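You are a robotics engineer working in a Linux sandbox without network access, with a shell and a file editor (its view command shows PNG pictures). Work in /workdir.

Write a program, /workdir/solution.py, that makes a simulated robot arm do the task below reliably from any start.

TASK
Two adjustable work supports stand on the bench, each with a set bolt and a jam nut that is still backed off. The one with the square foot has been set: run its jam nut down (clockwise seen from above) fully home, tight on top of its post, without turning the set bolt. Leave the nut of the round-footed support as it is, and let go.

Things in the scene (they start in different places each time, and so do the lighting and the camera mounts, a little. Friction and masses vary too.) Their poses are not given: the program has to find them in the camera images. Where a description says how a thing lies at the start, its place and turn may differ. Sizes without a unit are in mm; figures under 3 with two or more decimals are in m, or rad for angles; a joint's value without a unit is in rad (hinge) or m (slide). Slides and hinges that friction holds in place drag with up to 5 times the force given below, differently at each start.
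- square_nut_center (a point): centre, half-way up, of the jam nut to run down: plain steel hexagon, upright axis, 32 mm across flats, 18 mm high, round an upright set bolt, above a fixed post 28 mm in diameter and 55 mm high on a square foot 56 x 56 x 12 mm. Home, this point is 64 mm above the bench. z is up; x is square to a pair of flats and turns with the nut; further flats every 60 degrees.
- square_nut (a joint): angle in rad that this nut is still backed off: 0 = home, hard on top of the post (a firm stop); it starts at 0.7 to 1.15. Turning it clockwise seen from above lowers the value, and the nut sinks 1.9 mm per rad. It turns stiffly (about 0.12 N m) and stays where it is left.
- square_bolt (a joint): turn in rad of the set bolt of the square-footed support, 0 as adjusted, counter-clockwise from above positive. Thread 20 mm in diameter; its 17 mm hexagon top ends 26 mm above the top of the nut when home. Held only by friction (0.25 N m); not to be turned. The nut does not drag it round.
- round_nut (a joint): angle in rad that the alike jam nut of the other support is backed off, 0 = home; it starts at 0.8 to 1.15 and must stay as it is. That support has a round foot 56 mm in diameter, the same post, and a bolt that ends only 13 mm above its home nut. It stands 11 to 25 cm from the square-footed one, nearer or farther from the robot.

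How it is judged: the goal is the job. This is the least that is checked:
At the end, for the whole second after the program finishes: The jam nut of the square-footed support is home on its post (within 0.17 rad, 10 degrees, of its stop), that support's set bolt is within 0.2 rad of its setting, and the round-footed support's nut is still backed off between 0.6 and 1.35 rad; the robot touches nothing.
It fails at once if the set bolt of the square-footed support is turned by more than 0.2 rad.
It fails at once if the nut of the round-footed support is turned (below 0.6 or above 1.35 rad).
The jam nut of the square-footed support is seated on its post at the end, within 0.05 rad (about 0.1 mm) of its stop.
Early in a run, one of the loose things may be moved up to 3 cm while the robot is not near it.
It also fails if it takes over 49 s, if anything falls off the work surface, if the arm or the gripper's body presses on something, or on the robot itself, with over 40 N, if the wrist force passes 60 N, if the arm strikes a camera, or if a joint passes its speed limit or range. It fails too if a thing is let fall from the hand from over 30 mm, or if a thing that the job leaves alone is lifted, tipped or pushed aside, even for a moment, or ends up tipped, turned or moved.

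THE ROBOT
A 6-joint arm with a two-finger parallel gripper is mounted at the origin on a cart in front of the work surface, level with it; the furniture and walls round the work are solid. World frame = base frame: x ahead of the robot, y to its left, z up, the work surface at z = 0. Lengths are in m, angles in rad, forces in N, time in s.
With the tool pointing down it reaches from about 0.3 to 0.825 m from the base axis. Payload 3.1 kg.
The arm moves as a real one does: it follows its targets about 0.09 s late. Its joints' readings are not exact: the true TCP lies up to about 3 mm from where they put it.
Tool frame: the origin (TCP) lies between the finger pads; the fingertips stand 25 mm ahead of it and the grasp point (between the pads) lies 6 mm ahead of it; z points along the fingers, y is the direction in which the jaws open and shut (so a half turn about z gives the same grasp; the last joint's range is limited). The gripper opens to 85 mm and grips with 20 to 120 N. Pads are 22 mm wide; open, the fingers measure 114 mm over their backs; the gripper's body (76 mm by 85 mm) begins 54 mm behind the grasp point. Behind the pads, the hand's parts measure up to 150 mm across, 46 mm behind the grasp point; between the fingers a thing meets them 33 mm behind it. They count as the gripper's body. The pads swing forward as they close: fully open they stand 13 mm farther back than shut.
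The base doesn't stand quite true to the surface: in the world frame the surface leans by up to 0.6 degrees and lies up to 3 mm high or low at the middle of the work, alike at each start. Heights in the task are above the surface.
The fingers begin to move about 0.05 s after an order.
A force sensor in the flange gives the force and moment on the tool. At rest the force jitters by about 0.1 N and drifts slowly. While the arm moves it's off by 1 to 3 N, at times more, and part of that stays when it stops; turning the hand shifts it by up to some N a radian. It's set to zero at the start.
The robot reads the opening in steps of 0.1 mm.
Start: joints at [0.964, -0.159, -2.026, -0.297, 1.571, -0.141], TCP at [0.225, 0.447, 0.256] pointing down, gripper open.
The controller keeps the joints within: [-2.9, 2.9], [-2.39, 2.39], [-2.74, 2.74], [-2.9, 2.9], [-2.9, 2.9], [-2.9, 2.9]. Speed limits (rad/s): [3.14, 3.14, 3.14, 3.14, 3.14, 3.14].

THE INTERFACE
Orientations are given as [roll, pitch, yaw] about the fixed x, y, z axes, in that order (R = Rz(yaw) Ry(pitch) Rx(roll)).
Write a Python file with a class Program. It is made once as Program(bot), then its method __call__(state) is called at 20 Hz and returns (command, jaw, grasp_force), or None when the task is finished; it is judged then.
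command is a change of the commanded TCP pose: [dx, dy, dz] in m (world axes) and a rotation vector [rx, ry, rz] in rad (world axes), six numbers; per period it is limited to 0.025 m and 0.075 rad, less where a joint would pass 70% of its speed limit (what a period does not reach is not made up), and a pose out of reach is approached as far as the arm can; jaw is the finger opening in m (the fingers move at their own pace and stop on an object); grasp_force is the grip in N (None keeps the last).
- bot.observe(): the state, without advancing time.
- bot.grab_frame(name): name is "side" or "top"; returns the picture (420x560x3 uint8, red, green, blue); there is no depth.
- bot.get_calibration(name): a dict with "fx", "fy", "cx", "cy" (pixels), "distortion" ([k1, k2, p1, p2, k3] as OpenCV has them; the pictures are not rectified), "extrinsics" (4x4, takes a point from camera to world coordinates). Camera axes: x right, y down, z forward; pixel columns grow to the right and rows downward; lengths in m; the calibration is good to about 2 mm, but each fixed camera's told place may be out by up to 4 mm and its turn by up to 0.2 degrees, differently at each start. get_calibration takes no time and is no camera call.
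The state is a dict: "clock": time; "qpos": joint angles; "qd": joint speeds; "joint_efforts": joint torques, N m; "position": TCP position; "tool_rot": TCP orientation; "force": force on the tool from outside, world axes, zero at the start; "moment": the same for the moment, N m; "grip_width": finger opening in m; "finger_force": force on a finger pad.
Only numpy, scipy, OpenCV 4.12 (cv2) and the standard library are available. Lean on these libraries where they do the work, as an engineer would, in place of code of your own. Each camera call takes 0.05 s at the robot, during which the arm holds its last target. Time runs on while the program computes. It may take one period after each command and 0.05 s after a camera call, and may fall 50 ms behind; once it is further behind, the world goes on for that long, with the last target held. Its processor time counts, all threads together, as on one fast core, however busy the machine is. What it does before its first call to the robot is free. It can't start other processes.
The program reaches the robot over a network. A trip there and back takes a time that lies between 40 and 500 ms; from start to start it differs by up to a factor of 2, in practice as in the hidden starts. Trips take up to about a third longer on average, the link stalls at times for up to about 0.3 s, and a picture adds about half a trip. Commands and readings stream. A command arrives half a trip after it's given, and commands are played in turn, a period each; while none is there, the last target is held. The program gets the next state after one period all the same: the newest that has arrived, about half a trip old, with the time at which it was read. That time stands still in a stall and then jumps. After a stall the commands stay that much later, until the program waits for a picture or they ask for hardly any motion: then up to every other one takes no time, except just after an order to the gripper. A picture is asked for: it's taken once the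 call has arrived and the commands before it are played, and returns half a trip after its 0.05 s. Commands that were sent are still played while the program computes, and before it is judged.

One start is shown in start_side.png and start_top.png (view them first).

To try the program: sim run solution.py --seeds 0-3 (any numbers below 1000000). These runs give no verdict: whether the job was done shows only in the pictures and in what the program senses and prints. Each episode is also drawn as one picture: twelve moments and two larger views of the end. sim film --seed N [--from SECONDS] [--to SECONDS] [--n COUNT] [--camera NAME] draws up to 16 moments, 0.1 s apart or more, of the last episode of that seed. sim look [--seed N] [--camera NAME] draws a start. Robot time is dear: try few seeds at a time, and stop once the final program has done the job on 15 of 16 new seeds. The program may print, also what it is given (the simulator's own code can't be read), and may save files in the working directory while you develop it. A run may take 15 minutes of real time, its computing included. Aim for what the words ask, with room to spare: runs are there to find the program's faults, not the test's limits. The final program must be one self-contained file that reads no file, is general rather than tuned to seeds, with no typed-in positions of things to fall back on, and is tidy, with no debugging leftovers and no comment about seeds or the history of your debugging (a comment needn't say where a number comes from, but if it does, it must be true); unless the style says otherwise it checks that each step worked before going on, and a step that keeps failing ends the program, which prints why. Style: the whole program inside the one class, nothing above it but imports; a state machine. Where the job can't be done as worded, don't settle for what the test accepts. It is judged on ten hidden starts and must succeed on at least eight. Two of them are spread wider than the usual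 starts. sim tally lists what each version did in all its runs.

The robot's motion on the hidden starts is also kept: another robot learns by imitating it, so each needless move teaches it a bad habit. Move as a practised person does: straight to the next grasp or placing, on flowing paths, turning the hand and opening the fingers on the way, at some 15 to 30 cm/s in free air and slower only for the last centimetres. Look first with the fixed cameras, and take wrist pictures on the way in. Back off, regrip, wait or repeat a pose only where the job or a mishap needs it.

View /workdir/start_side.png

View /workdir/start_top.png

```bash
cd /workdir; ls -la; sim --help; sim run --help; sim look --help; sim film --help; nproc; python3 -V
```

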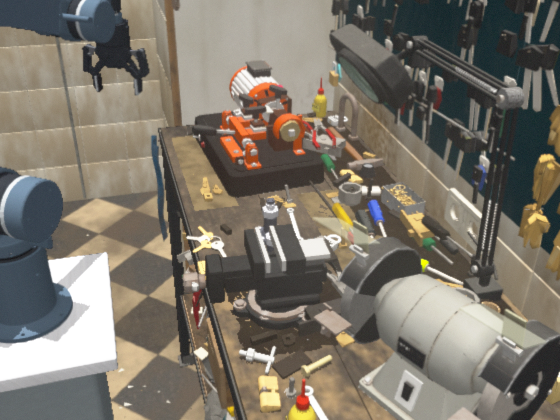

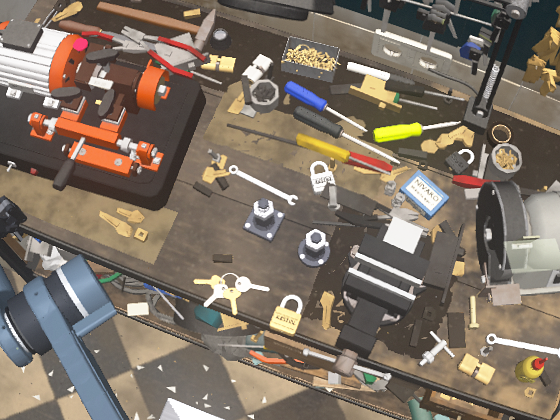

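```text
total 804
drwxr-xr-x  3 agent agent   4096 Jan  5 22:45 .
drwxr-xr-x 23 root  root    4096 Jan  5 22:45 ..
drwxr-xr-x  2 agent agent   4096 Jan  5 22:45 pics
-rw-r--r--  1 agent agent 388989 Jan  1  1970 start_side.png
-rw-r--r--  1 agent agent 421261 Jan  1  1970 start_top.png
usage: sim [-h] {run,look,film,tally} ...

positional arguments:
  {run,look,film,tally}

options:
  -h, --help            show this help message and exit
usage: sim run [-h] [--seeds SEEDS] [--film] program

positional arguments:
  program

options:
  -h, --help     show this help message and exit
  --seeds SEEDS
  --film
usage: sim look [-h] [--seed SEED] [--camera CAMERA]

options:
  -h, --help       show this help message and exit
  --seed SEED
  --camera CAMERA
usage: sim film [-h] [--seed SEED] [--from START] [--to STOP] [--n N]
                [--camera CAMERA]

options:
  -h, --help       show this help message and exit
  --seed SEED
  --from START
  --to STOP
  --n N
  --camera CAMERA
4
Python 3.13.15
```

```bash
cd /workdir; mkdir -p data; cat > grab.py <<'E'
import numpy as np, cv2, pickle, glob, time
class Program:
    def __init__(s,bot):
        s.bot=bot
    def __call__(s,st):
        b=s.bot
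        d={'st':st}
        for n in('top','side'):
            d[n]=b.grab_frame(n); d['c'+n]=b.get_calibration(n)
            print(b.observe()['clock'])
        d['top2']=b.grab_frame('top')
        print(st,d['ctop'],d['cside'])
        pickle.dump(d,open('/workdir/data/%d.pkl'%time.time_ns(),'wb'))
        return None
E
sim run grab.py --seeds 0; sim look --seed 1; sim look --seed 2 --camera top; ls pics data
```

```text
seed 0: ran (1.94 s)
  peaks (forces smoothed over 0.04 s; joint_speed as a share of its limit): {'wrist_N': 0.06, 'joint_speed': 0.0}
  printed:
    0.1583
    0.375
    {'clock': 0.0, 'qpos': array([ 0.96495589, -0.15849321, -2.03290562, -0.289274  ,  1.5742016 ,
           -0.14100333]), 'qd': array([ 6.05651741e-05, -1.19465103e-03, -1.60506152e-03, -1.21534331e-03,
           -1.06734180e-03,  1.62553333e-05]), 'joint_efforts': array([-3.93590971e-02, -2.35544073e+01,  1.82173714e+01, -4.43132478e+00,
           -4.65620051e-03,  4.43523103e-03]), 'position': array([0.22143941, 0.44432996, 0.2510385 ]), 'tool_rot': array([-3.13620547,  0.01372118,  1.10597175]), 'force': array([0., 0., 0.]), 'moment': array([-4.67192297e-05, -6.57354488e-04,  3.97640566e-04]), 'finger_force': 0.0, 'grip_width': 0.085428} {'fx': 802.6821077530528, 'fy': 802.6821077530528, 'cx': 275.8186790645185, 'cy': 214.7138314064786, 'distortion': array([-0.42074662,  0.        ,  0.        ,  0.        ,  0.        ]), 'extrinsics': array([[ 3.69938374e-01, -8.70070023e-01,  3.25766410e-01,
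             7.98665429e-02],
           [-9.29056107e-01, -3.46227564e-01,  1.30312027e-01,
            -3.75059245e-02],
           [-5.91277350e-04, -3.50862692e-01, -9.36426731e-01,
             1.29888463e+00],
           [ 0.00000000e+00,  0.00000000e+00,  0.00000000e+00,
             1.00000000e+00]])} {'fx': 632.1272012211273, 'fy': 632.1272012211273, 'cx': 280.6047742518321, 'cy': 209.3738233181928, 'distortion': array([0.04282377, 0.        , 0.        , 0.        , 0.        ]), 'extrinsics': array([[ 0.95527286, -0.17138716,  0.24099836,  0.17520996],
           [-0.29490987, -0.49160204,  0.81936292, -0.96438073],
           [-0.021953  , -0.85378796, -0.52015785,  0.75107869],
           [ 0.        ,  0.        ,  0.        ,  1.        ]])}
1 run
picture: /workdir/pics/look_1.png
picture: /workdir/pics/look_2.png
data:
1799214090018075007.pkl

pics:
look_1.png
look_2.png
```

View /workdir/pics/look_1.png

View /workdir/pics/look_2.png

```bash
cd /workdir; python3 -c "
import cv2,pickle,glob,numpy as np
d=pickle.load(open(glob.glob('data/*.pkl')[0],'rb'))
print(np.std(d['top'].astype(float)-d['top2']), cv2.imread('pics/look_1.png').shape, cv2.imread('pics/look_2.png').shape)
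cv2.imwrite('a.png',np.hstack([d['top'],d['side']])[...,::-1])
a=cv2.imread('start_top.png')[180:280,230:345];b=cv2.imread('start_side.png')[170:270,230:310]
cv2.imwrite('b.png',cv2.resize(np.hstack([a,b]),None,fx=8,fy=8,interpolation=cv2.INTER_CUBIC))"
```

View /workdir/b.png

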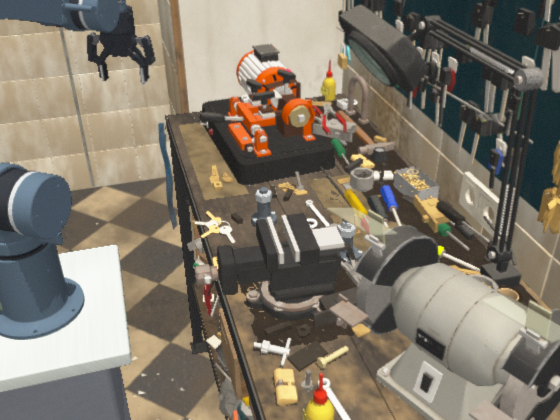

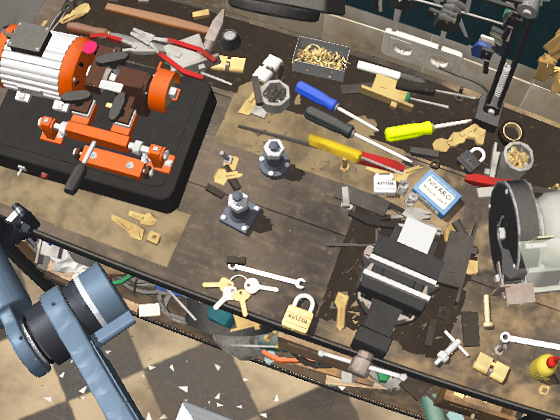

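```text
1.435965709293424 (420, 560, 3) (420, 560, 3)
```

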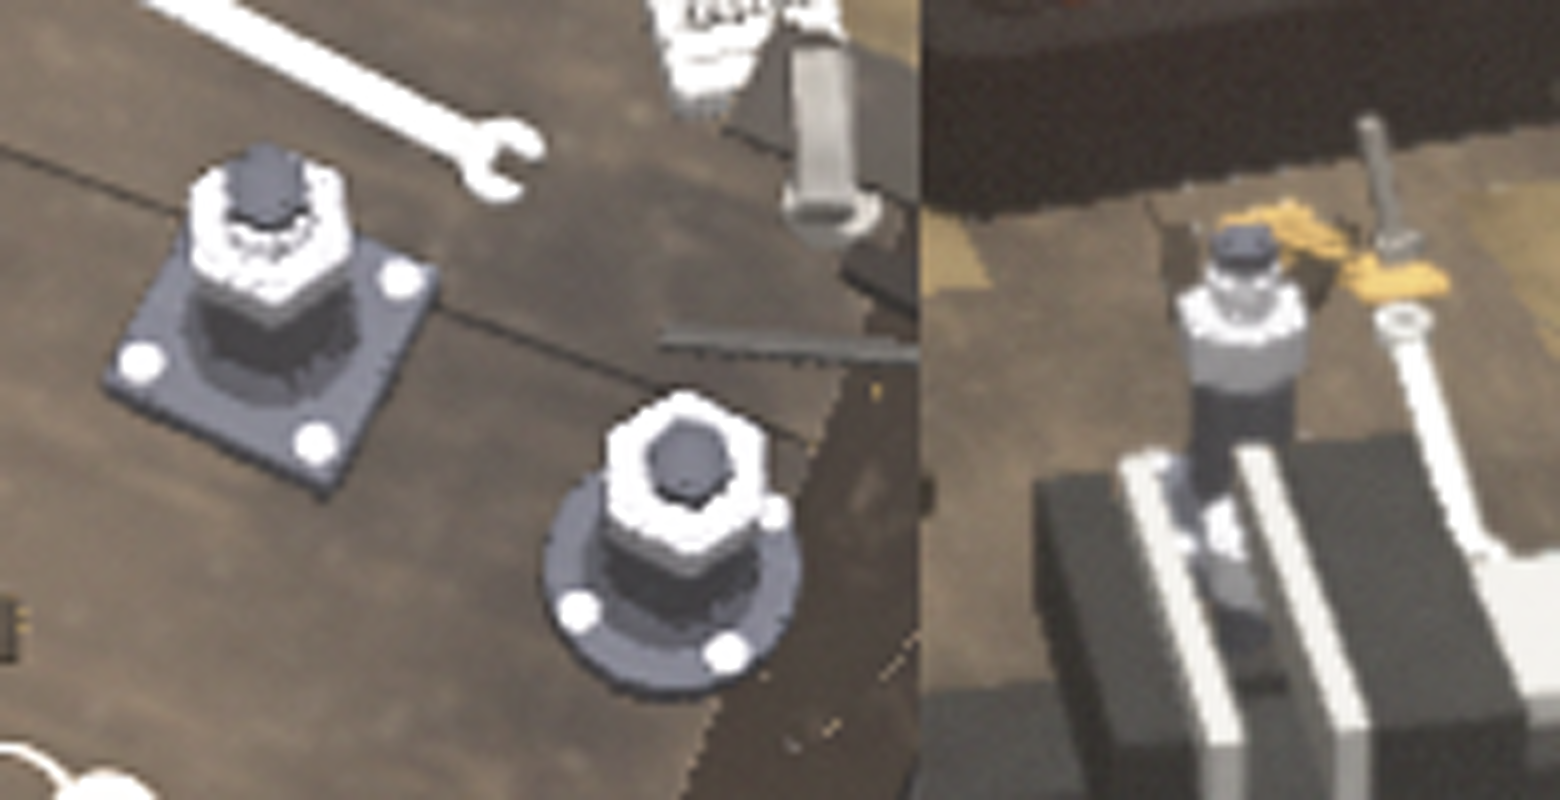

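```bash
cd /workdir; mkdir -p looks; for i in $(seq 0 47); do sim look --seed $i --camera top >/dev/null; cp pics/look_$i.png looks/top_$i.png; done; python3 -c "
import cv2,numpy as np
im=[cv2.imread('looks/top_%d.png'%i)[100:320,170:420] for i in range(48)]
cv2.imwrite('a.png',np.vstack([np.hstack(im[i*8:i*8+8]) for i in range(6)]))"
```

View /workdir/a.png

```text
cp: cannot stat 'pics/look_0.png': No such file or directory
[ WARN:0@0.009] global loadsave.cpp:275 findDecoder imread_('looks/top_0.png'): can't open/read file: check file path/integrity
Traceback (most recent call last):
  File "<string>", line 3, in <module>
    im=[cv2.imread('looks/top_%d.png'%i)[100:320,170:420] for i in range(48)]
        ~~~~~~~~~~~~~~~~~~~~~~~~~~~~~~~~^^^^^^^^^^^^^^^^^
TypeError: 'NoneType' object is not subscriptable
```

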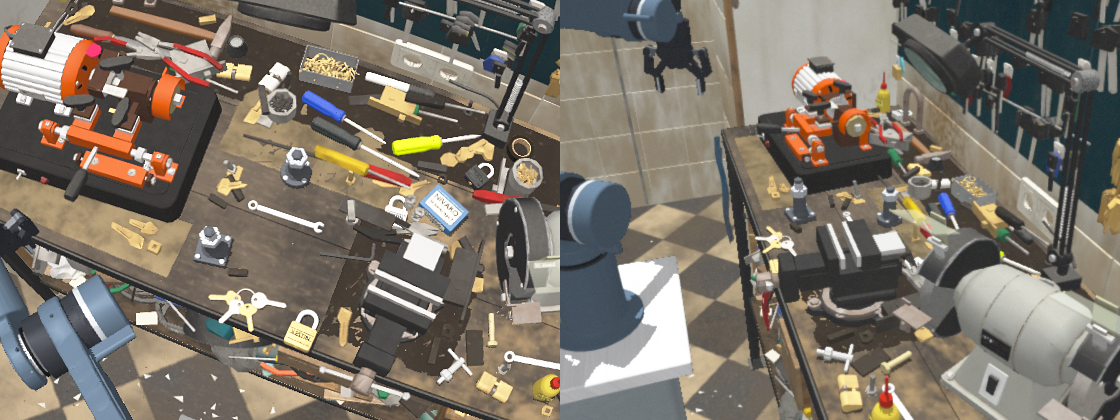

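```bash
cd /workdir; ls looks | wc -l; ls pics | head -60 | tr '\n' ' '; python3 -c "
import cv2,numpy as np
im=[cv2.imread('looks/top_%d.png'%i)[100:320,170:420] for i in range(1,41)]
cv2.imwrite('a.png',np.vstack([np.hstack(im[i*8:i*8+8]) for i in range(5)]))"
```

View /workdir/a.png

```text
47
look_1.png look_10.png look_11.png look_12.png look_13.png look_14.png look_15.png look_16.png look_17.png look_18.png look_19.png look_2.png look_20.png look_21.png look_22.png look_23.png look_24.png look_25.png look_26.png look_27.png look_28.png look_29.png look_3.png look_30.png look_31.png look_32.png look_33.png look_34.png look_35.png look_36.png look_37.png look_38.png look_39.png look_4.png look_40.png look_41.png look_42.png look_43.png look_44.png look_45.png look_46.png look_47.png look_48.png look_49.png look_5.png look_50.png look_6.png look_7.png look_8.png look_9.png
```

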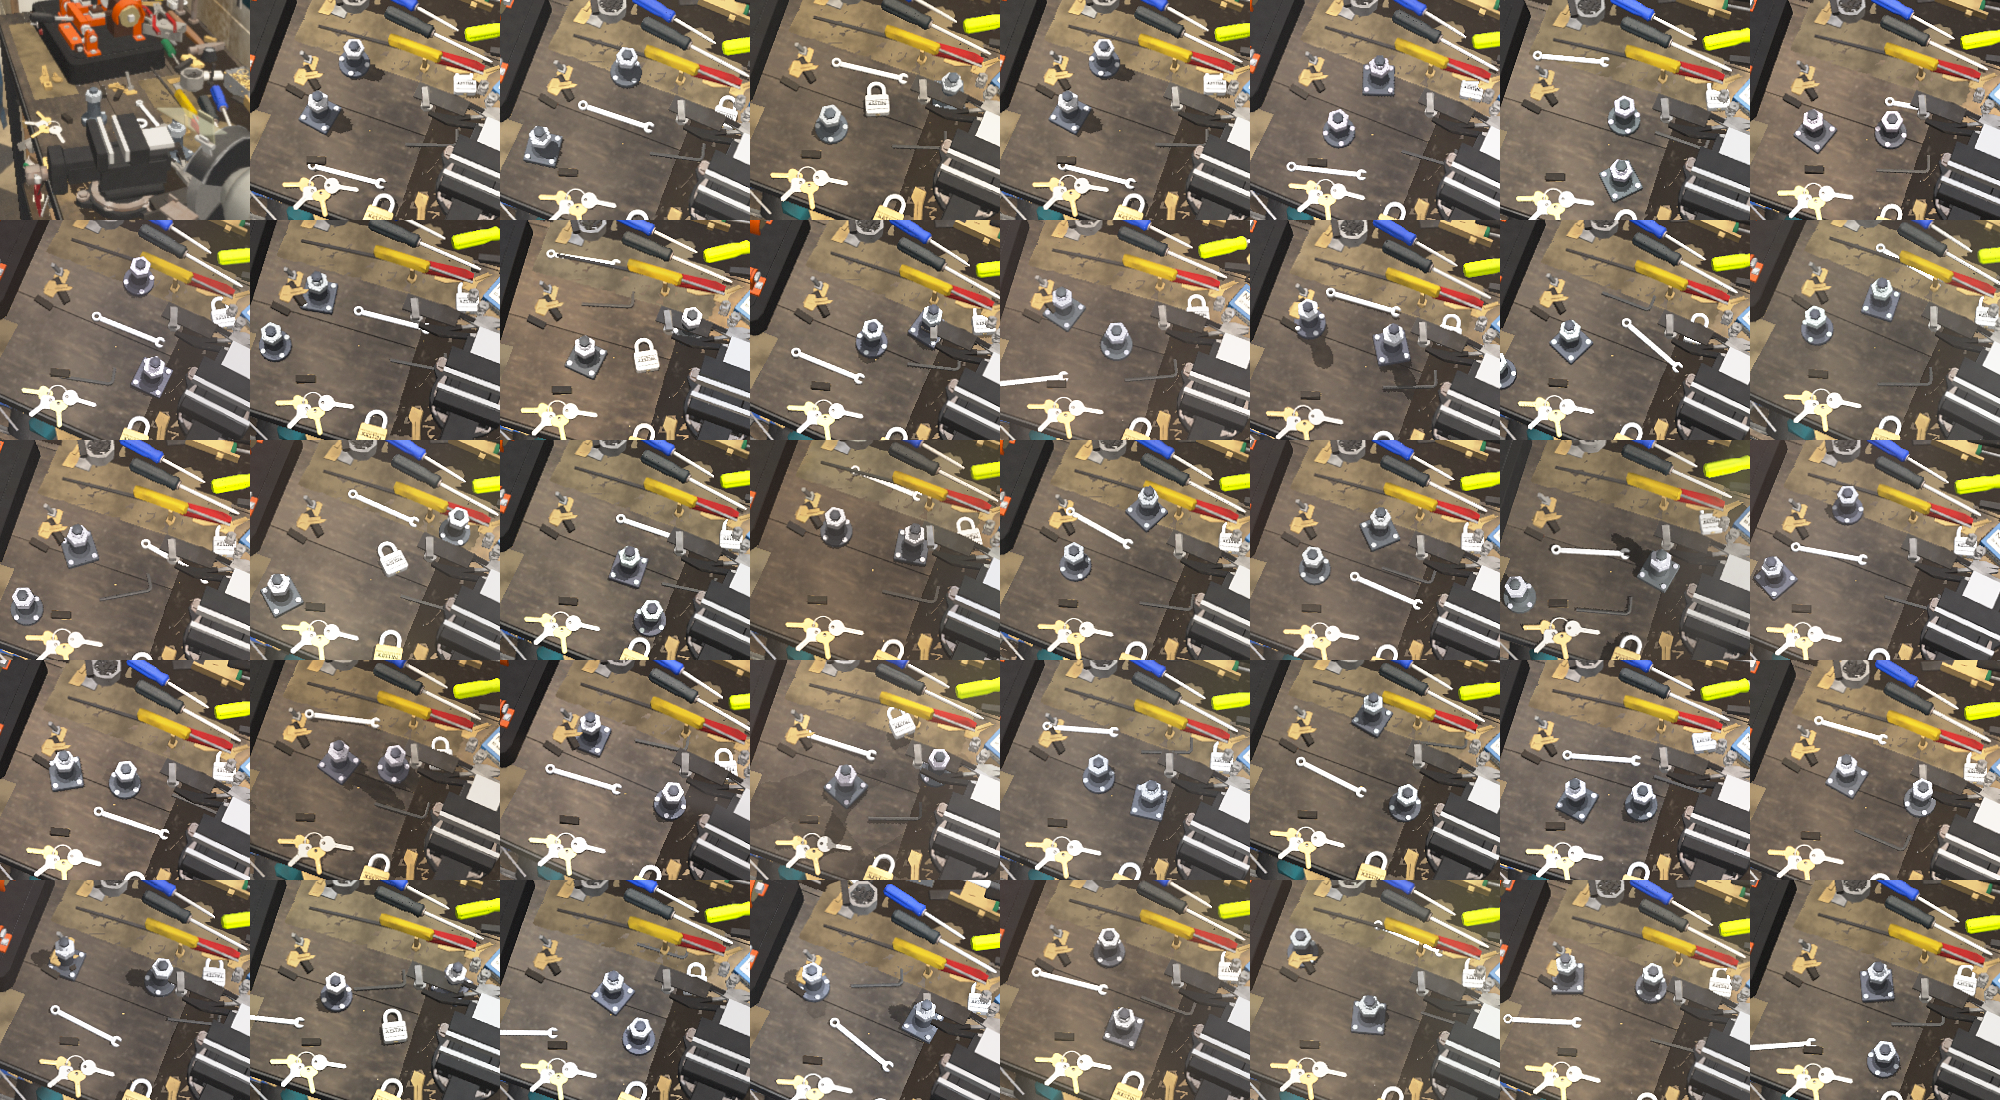

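```bash
cd /workdir; rm looks/*; for i in $(seq 0 47); do cp pics/look_$((i+3)).png looks/top_$i.png; done
mv data/*.pkl data/s0.pk
sed -i "/top2/d;/print(b.obs/d;s/print(st,d\['ctop'\],d\['cside'\])/print(d['ctop']['fx'],d['ctop']['distortion'][0],d['ctop']['extrinsics'][:3,3],st['position'])/" grab.py
for s in 1 8 9 20 23 25 30 31 33 35; do sim run grab.py --seeds $s | grep -A1 -E "printed"|tail -1; mv data/*.pkl data/s$s.pk; done
for i in $(seq 48 119); do p=$(sim look --seed $i --camera top | awk '{print $2}'); cp $p looks/top_$i.png; done
python3 -c "
import cv2,numpy as np
P={1:(202,85),8:(192,100),9:(182,103),20:(160,125),23:(88,100),25:(95,122),30:(65,72),31:(207,95),33:(172,135),35:(50,62),0:(42,142),2:(70,110)}
im=[cv2.resize(cv2.imread('looks/top_%d.png'%i)[100+y-28:100+y+28,170+x-28:170+x+28],None,fx=8,fy=8,interpolation=cv2.INTER_CUBIC) for i,(x,y) in P.items()]
cv2.imwrite('a.png',np.vstack([np.hstack(im[i*4:i*4+4]) for i in range(3)]))"
```

View /workdir/a.png

```text
    802.6821077530528 -0.42074662383837175 [ 0.08210847 -0.04894637  1.29596265] [0.22143854 0.44433007 0.25103708]
    802.6821077530528 -0.42074662383837175 [ 0.05664051 -0.04252446  1.31282825] [0.22143759 0.44432924 0.25103576]
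    802.6821077530528 -0.42074662383837175 [ 0.05407625 -0.05584889  1.31889253] [0.22143803 0.44433016 0.25103855]
    802.6821077530528 -0.42074662383837175 [ 0.08771432 -0.04322276  1.31783289] [0.22143891 0.44432982 0.25103726]
    802.6821077530528 -0.42074662383837175 [ 0.06493353 -0.04792298  1.3225427 ] [0.22143824 0.44433025 0.25103738]
    802.6821077530528 -0.42074662383837175 [ 0.06374535 -0.03852212  1.31767172] [0.22143837 0.44432995 0.25103649]
    802.6821077530528 -0.42074662383837175 [ 0.04898532 -0.04939459  1.31727344] [0.22143908 0.44432991 0.25103899]
    802.6821077530528 -0.42074662383837175 [ 0.05150232 -0.04098937  1.31906738] [0.22143814 0.44432832 0.25103494]
    802.6821077530528 -0.42074662383837175 [ 0.08228258 -0.07040076  1.31655758] [0.22143832 0.44433061 0.25103718]
    802.6821077530528 -0.42074662383837175 [ 0.07632658 -0.05064017  1.30935183] [0.22143815 0.44432918 0.25103511]
```

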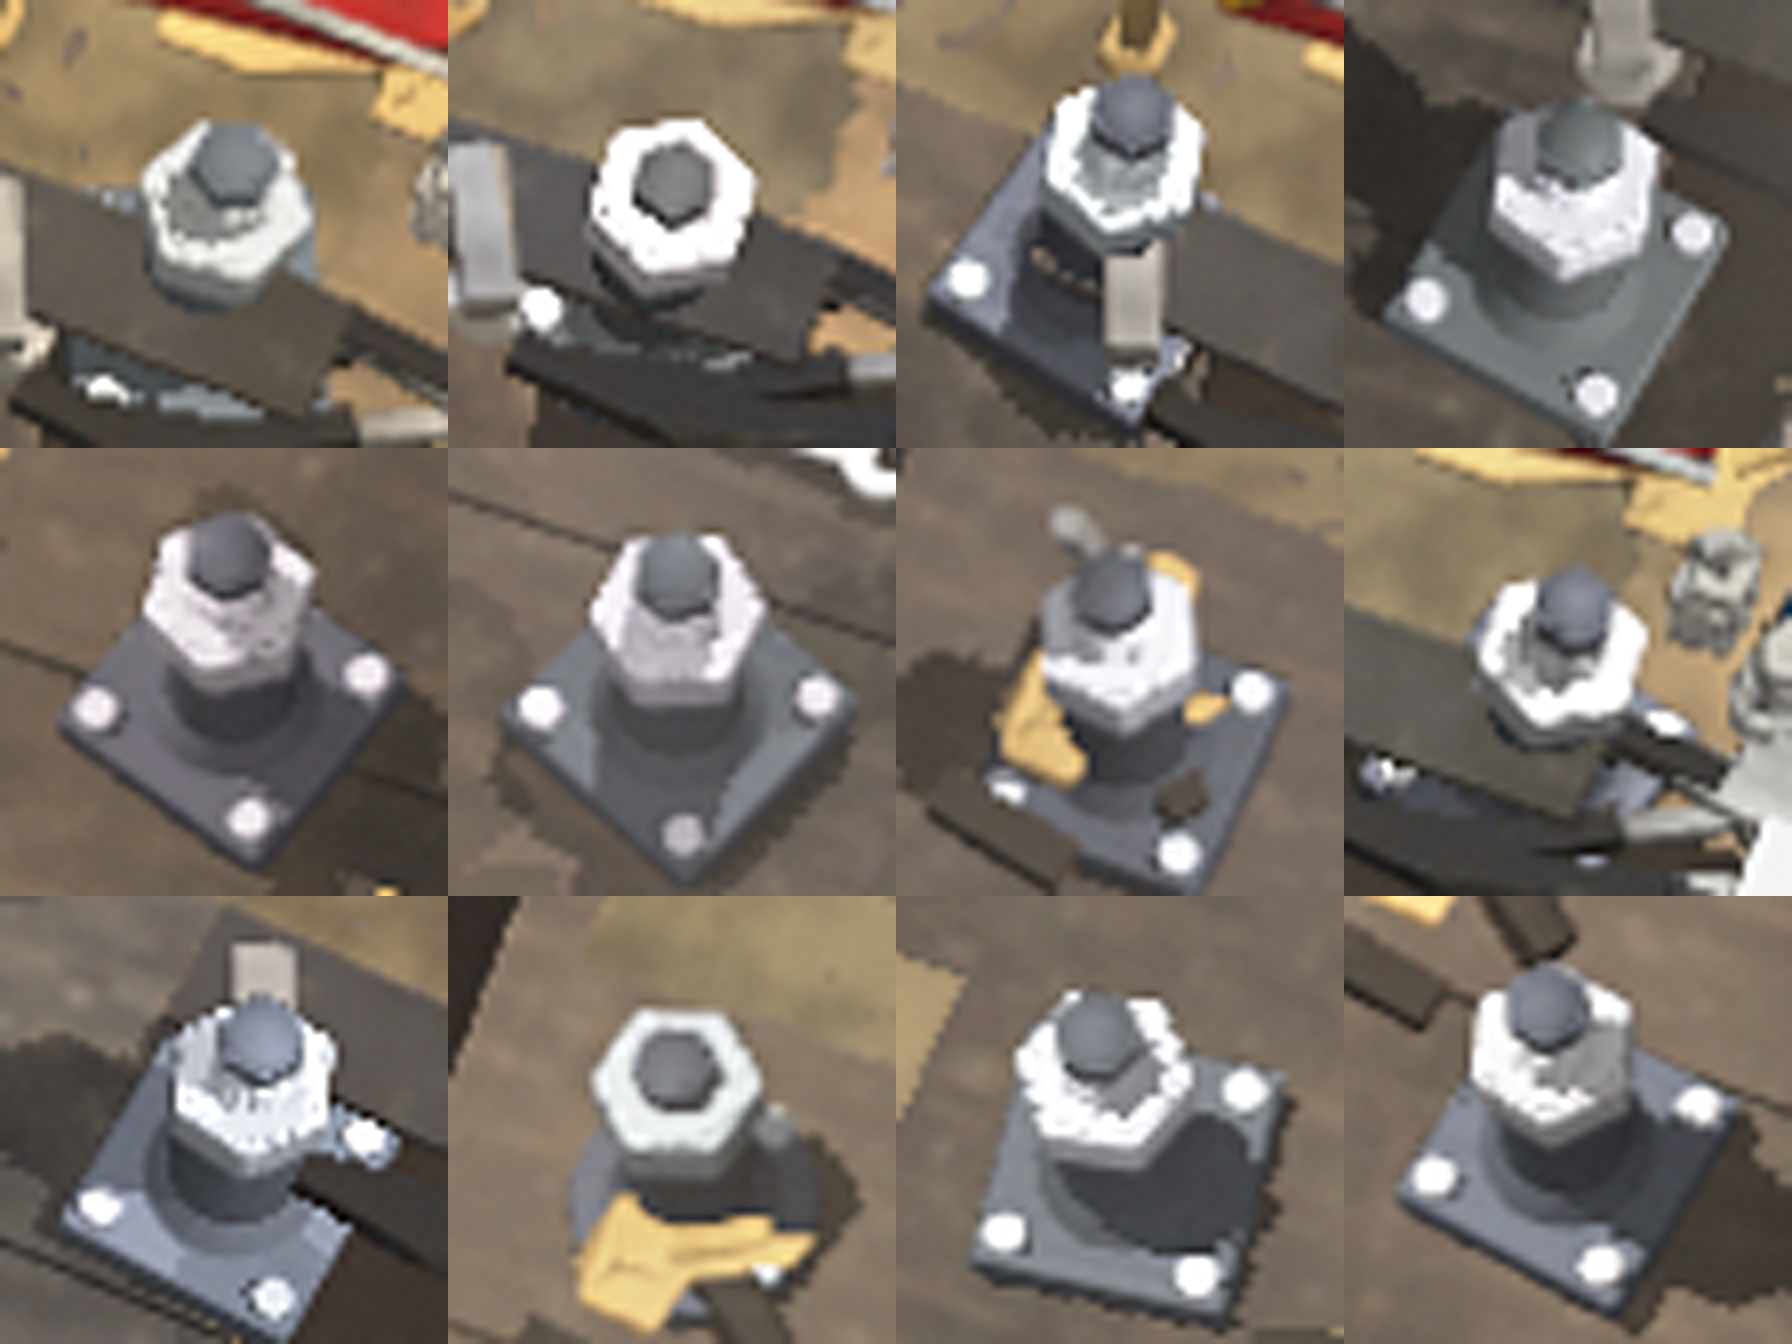

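```bash
cd /workdir; ls looks | wc -l; ls data; cat > mkset.py <<'E'
# offline test set: approximate calibration for the 'look' pictures from bench features
import cv2,pickle,numpy as np,os
d=pickle.load(open('data/s0.pk','rb'));c=d['ctop']
K=np.array([[c['fx'],0,c['cx']],[0,c['fy'],c['cy']],[0,0,1]]);D=c['distortion'];E=c['extrinsics']
sift=cv2.SIFT_create();k0,d0=sift.detectAndCompute(cv2.cvtColor(d['top'],cv2.COLOR_RGB2GRAY),None)
u=cv2.undistortPoints(np.array([k.pt for k in k0])[:,None],K,D)[:,0]
r=np.c_[u,np.ones(len(u))]@E[:3,:3].T;P=E[:3,3]+r*((0.008-E[2,3])/r[:,2:])
out={}
for i in range(120):
    if os.path.exists(f'data/s{i}.pk'):
        q=pickle.load(open(f'data/s{i}.pk','rb'));out[i]=(q['top'],q['ctop']);continue
    im=cv2.imread(f'looks/top_{i}.png');k,dd=sift.detectAndCompute(cv2.cvtColor(im,cv2.COLOR_BGR2GRAY),None)
    m=[a for a,b in cv2.BFMatcher().knnMatch(d0,dd,k=2) if a.distance<.75*b.distance]
    ok,rv,tv,inl=cv2.solvePnPRansac(P[[a.queryIdx for a in m]],np.array([k[a.trainIdx].pt for a in m]),K,D,reprojectionError=1.)
    T=np.eye(4);T[:3,:3]=cv2.Rodrigues(rv)[0];T[:3,3]=tv[:,0];T=np.linalg.inv(T)
    if np.linalg.norm(T[:3,3]-E[:3,3])>.08:print(i,T[:3,3])
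    out[i]=(im[...,::-1].copy(),dict(c,extrinsics=T))
pickle.dump(out,open('set.pk','wb'))
X,Y=np.meshgrid(np.arange(.95,.15,-.001),np.arange(.6,-.5,-.001),indexing='ij')
W=np.linalg.inv(E);uv=cv2.projectPoints(np.c_[X.ravel(),Y.ravel(),np.full(X.size,.075)],cv2.Rodrigues(W[:3,:3])[0],W[:3,3],K,D)[0].reshape(*X.shape,2).astype('f4')
a=cv2.remap(d['top'],uv,None,cv2.INTER_CUBIC)[...,::-1].copy()
for x in range(50,800,100):cv2.line(a,(0,x),(1100,x),(0,255,0));cv2.putText(a,'%.1f'%(.95-x/1e3),(0,x),0,.6,(0,255,0),2)
for y in range(0,1100,100):cv2.line(a,(y,0),(y,800),(0,255,0));cv2.putText(a,'%.1f'%(.6-y/1e3),(y,20),0,.6,(0,255,0),2)
cv2.imwrite('a.png',a)
E
python3 mkset.py
```

View /workdir/a.png

```text
120
s0.pk
s1.pk
s20.pk
s23.pk
s25.pk
s30.pk
s31.pk
s33.pk
s35.pk
s8.pk
s9.pk
2 [1.07349328 0.35573916 1.35110015]
3 [1.07861456 0.38176334 1.35292196]
4 [1.05869927 0.27471931 1.32885115]
5 [1.05387644 0.31612515 1.38017412]
6 [1.06077315 0.37734323 1.37429455]
7 [1.01405767 0.33597225 1.34222433]
10 [1.05064998 0.34037679 1.39191048]
11 [1.05294068 0.30373778 1.3382308 ]
12 [1.06805136 0.32535336 1.35425015]
13 [1.05823364 0.38446084 1.34792393]
14 [1.04603349 0.3528178  1.33956058]
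15 [1.02931757 0.32684192 1.33953782]
16 [1.0650445  0.36330161 1.37653866]
17 [1.03714013 0.29087383 1.43098076]
18 [1.2200393  0.41111607 1.42890923]
19 [1.06063516 0.34050509 1.37528881]
21 [1.0389013  0.2905749  1.35541433]
22 [1.08776332 0.37280313 1.35532204]
24 [0.99148794 0.33299274 1.3632872 ]
26 [1.02629556 0.26608629 1.35679781]
27 [1.01891846 0.29738028 1.37938458]
28 [1.0881276  0.29305819 1.39165049]
29 [1.36177652 0.41080263 1.33852889]
32 [1.15125574 0.33969411 1.34760583]
34 [0.93171096 0.2680837  1.38094714]
36 [0.92373533 0.30211374 1.39444763]
37 [0.97919937 0.29195824 1.36673046]
38 [1.03652513 0.33643754 1.35370206]
39 [1.00585817 0.34342409 1.34438468]
40 [0.98842929 0.29807866 1.35331038]
41 [0.97328631 0.30579049 1.39299   ]
42 [1.15215752 0.33927949 1.42318525]
43 [1.04388578 0.31601388 1.33926921]
44 [1.06244216 0.36232377 1.35428297]
45 [1.15488195 0.31087512 1.35867197]
46 [1.05497156 0.41305961 1.36053024]
47 [1.04525004 0.32760477 1.34873254]
48 [1.0790089 0.3394907 1.3651347]
49 [0.9953618  0.31286843 1.36590291]
50 [1.06659561 0.37268582 1.35019511]
51 [1.18112902 0.30872313 1.39521633]
52 [1.03395305 0.3080498  1.35086912]
53 [1.30687073 0.42552277 1.36041871]
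54 [1.06776959 0.36885789 1.37052491]
55 [0.9203139  0.2600084  1.37925897]
56 [1.11066444 0.30186266 1.37740913]
57 [1.29731998 0.45686195 1.42498674]
58 [1.0872832  0.31523948 1.43503205]
59 [1.00372192 0.2923049  1.36277628]
60 [1.08210408 0.49872259 1.31255947]
61 [1.01928604 0.36008635 1.35634198]
62 [1.05604963 0.3583846  1.34596221]
63 [1.097969   0.39195982 1.340435  ]
64 [1.22819753 0.35265349 1.38358624]
65 [1.15628679 0.33805635 1.41663922]
66 [1.05918305 0.35026784 1.36774432]
67 [0.98327416 0.38622668 1.37029133]
68 [1.05028517 0.30366878 1.35602286]
69 [1.15155849 0.35899207 1.35320889]
70 [1.16603061 0.28603624 1.42319641]
71 [1.21563547 0.36984331 1.41143283]
72 [1.1389163  0.32421997 1.35057973]
73 [1.08939937 0.28571571 1.36358484]
74 [1.00643643 0.25581799 1.36793812]
75 [1.08259406 0.29143664 1.36303872]
76 [0.87136266 0.33545053 1.41037162]
77 [1.06359152 0.31777565 1.35503819]
78 [1.14493037 0.35839169 1.3095317 ]
79 [1.00647485 0.26954291 1.34722744]
80 [1.07187366 0.26546085 1.36969513]
81 [1.04004113 0.33787225 1.37595582]
82 [1.08264949 0.33625506 1.37474968]
83 [1.02498706 0.35177059 1.34028266]
84 [1.08201719 0.34506798 1.35288368]
85 [1.02149008 0.31189215 1.3827359 ]
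86 [1.0526303  0.36329345 1.35308716]
87 [0.99282632 0.28565213 1.38488817]
88 [1.19415072 0.35187238 1.40290178]
89 [1.04754429 0.30862288 1.34326404]
90 [1.06107756 0.35583271 1.34000805]
91 [0.96018165 0.22976706 1.36573837]
92 [1.02963996 0.33195811 1.37292355]
93 [1.10026496 0.4107036  1.35505268]
94 [1.02819042 0.35084053 1.38470019]
95 [1.05637635 0.32090516 1.32952676]
96 [0.41916126 0.07529476 1.44598019]
97 [1.01138405 0.25792052 1.36365833]
98 [1.09766208 0.36268462 1.34234879]
99 [1.08319859 0.35033122 1.36092254]
100 [1.12390146 0.28226214 1.39453566]
101 [1.11682922 0.29252581 1.35325227]
102 [1.11700739 0.37699836 1.32283745]
103 [1.18500965 0.316389   1.37127862]
104 [1.04529641 0.40028577 1.34702539]
105 [0.99347855 0.31161016 1.3685042 ]
106 [1.20818654 0.33417116 1.41249231]
107 [1.24920905 0.35270594 1.39154164]
108 [1.00510784 0.3005599  1.35809624]
109 [1.18022074 0.31439673 1.30865016]
110 [1.02337736 0.31311845 1.37765351]
111 [1.04558001 0.36310001 1.33535615]
112 [1.06366433 0.37822309 1.3684751 ]
113 [1.13204618 0.30438045 1.35467417]
114 [1.1931586  0.38865177 1.40819182]
115 [1.09237494 0.33780888 1.35901375]
116 [1.14866204 0.26729572 1.35378973]
117 [1.03247361 0.40908522 1.37848756]
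118 [1.07673815 0.36384865 1.36203595]
119 [1.07424864 0.27181878 1.35554847]
```

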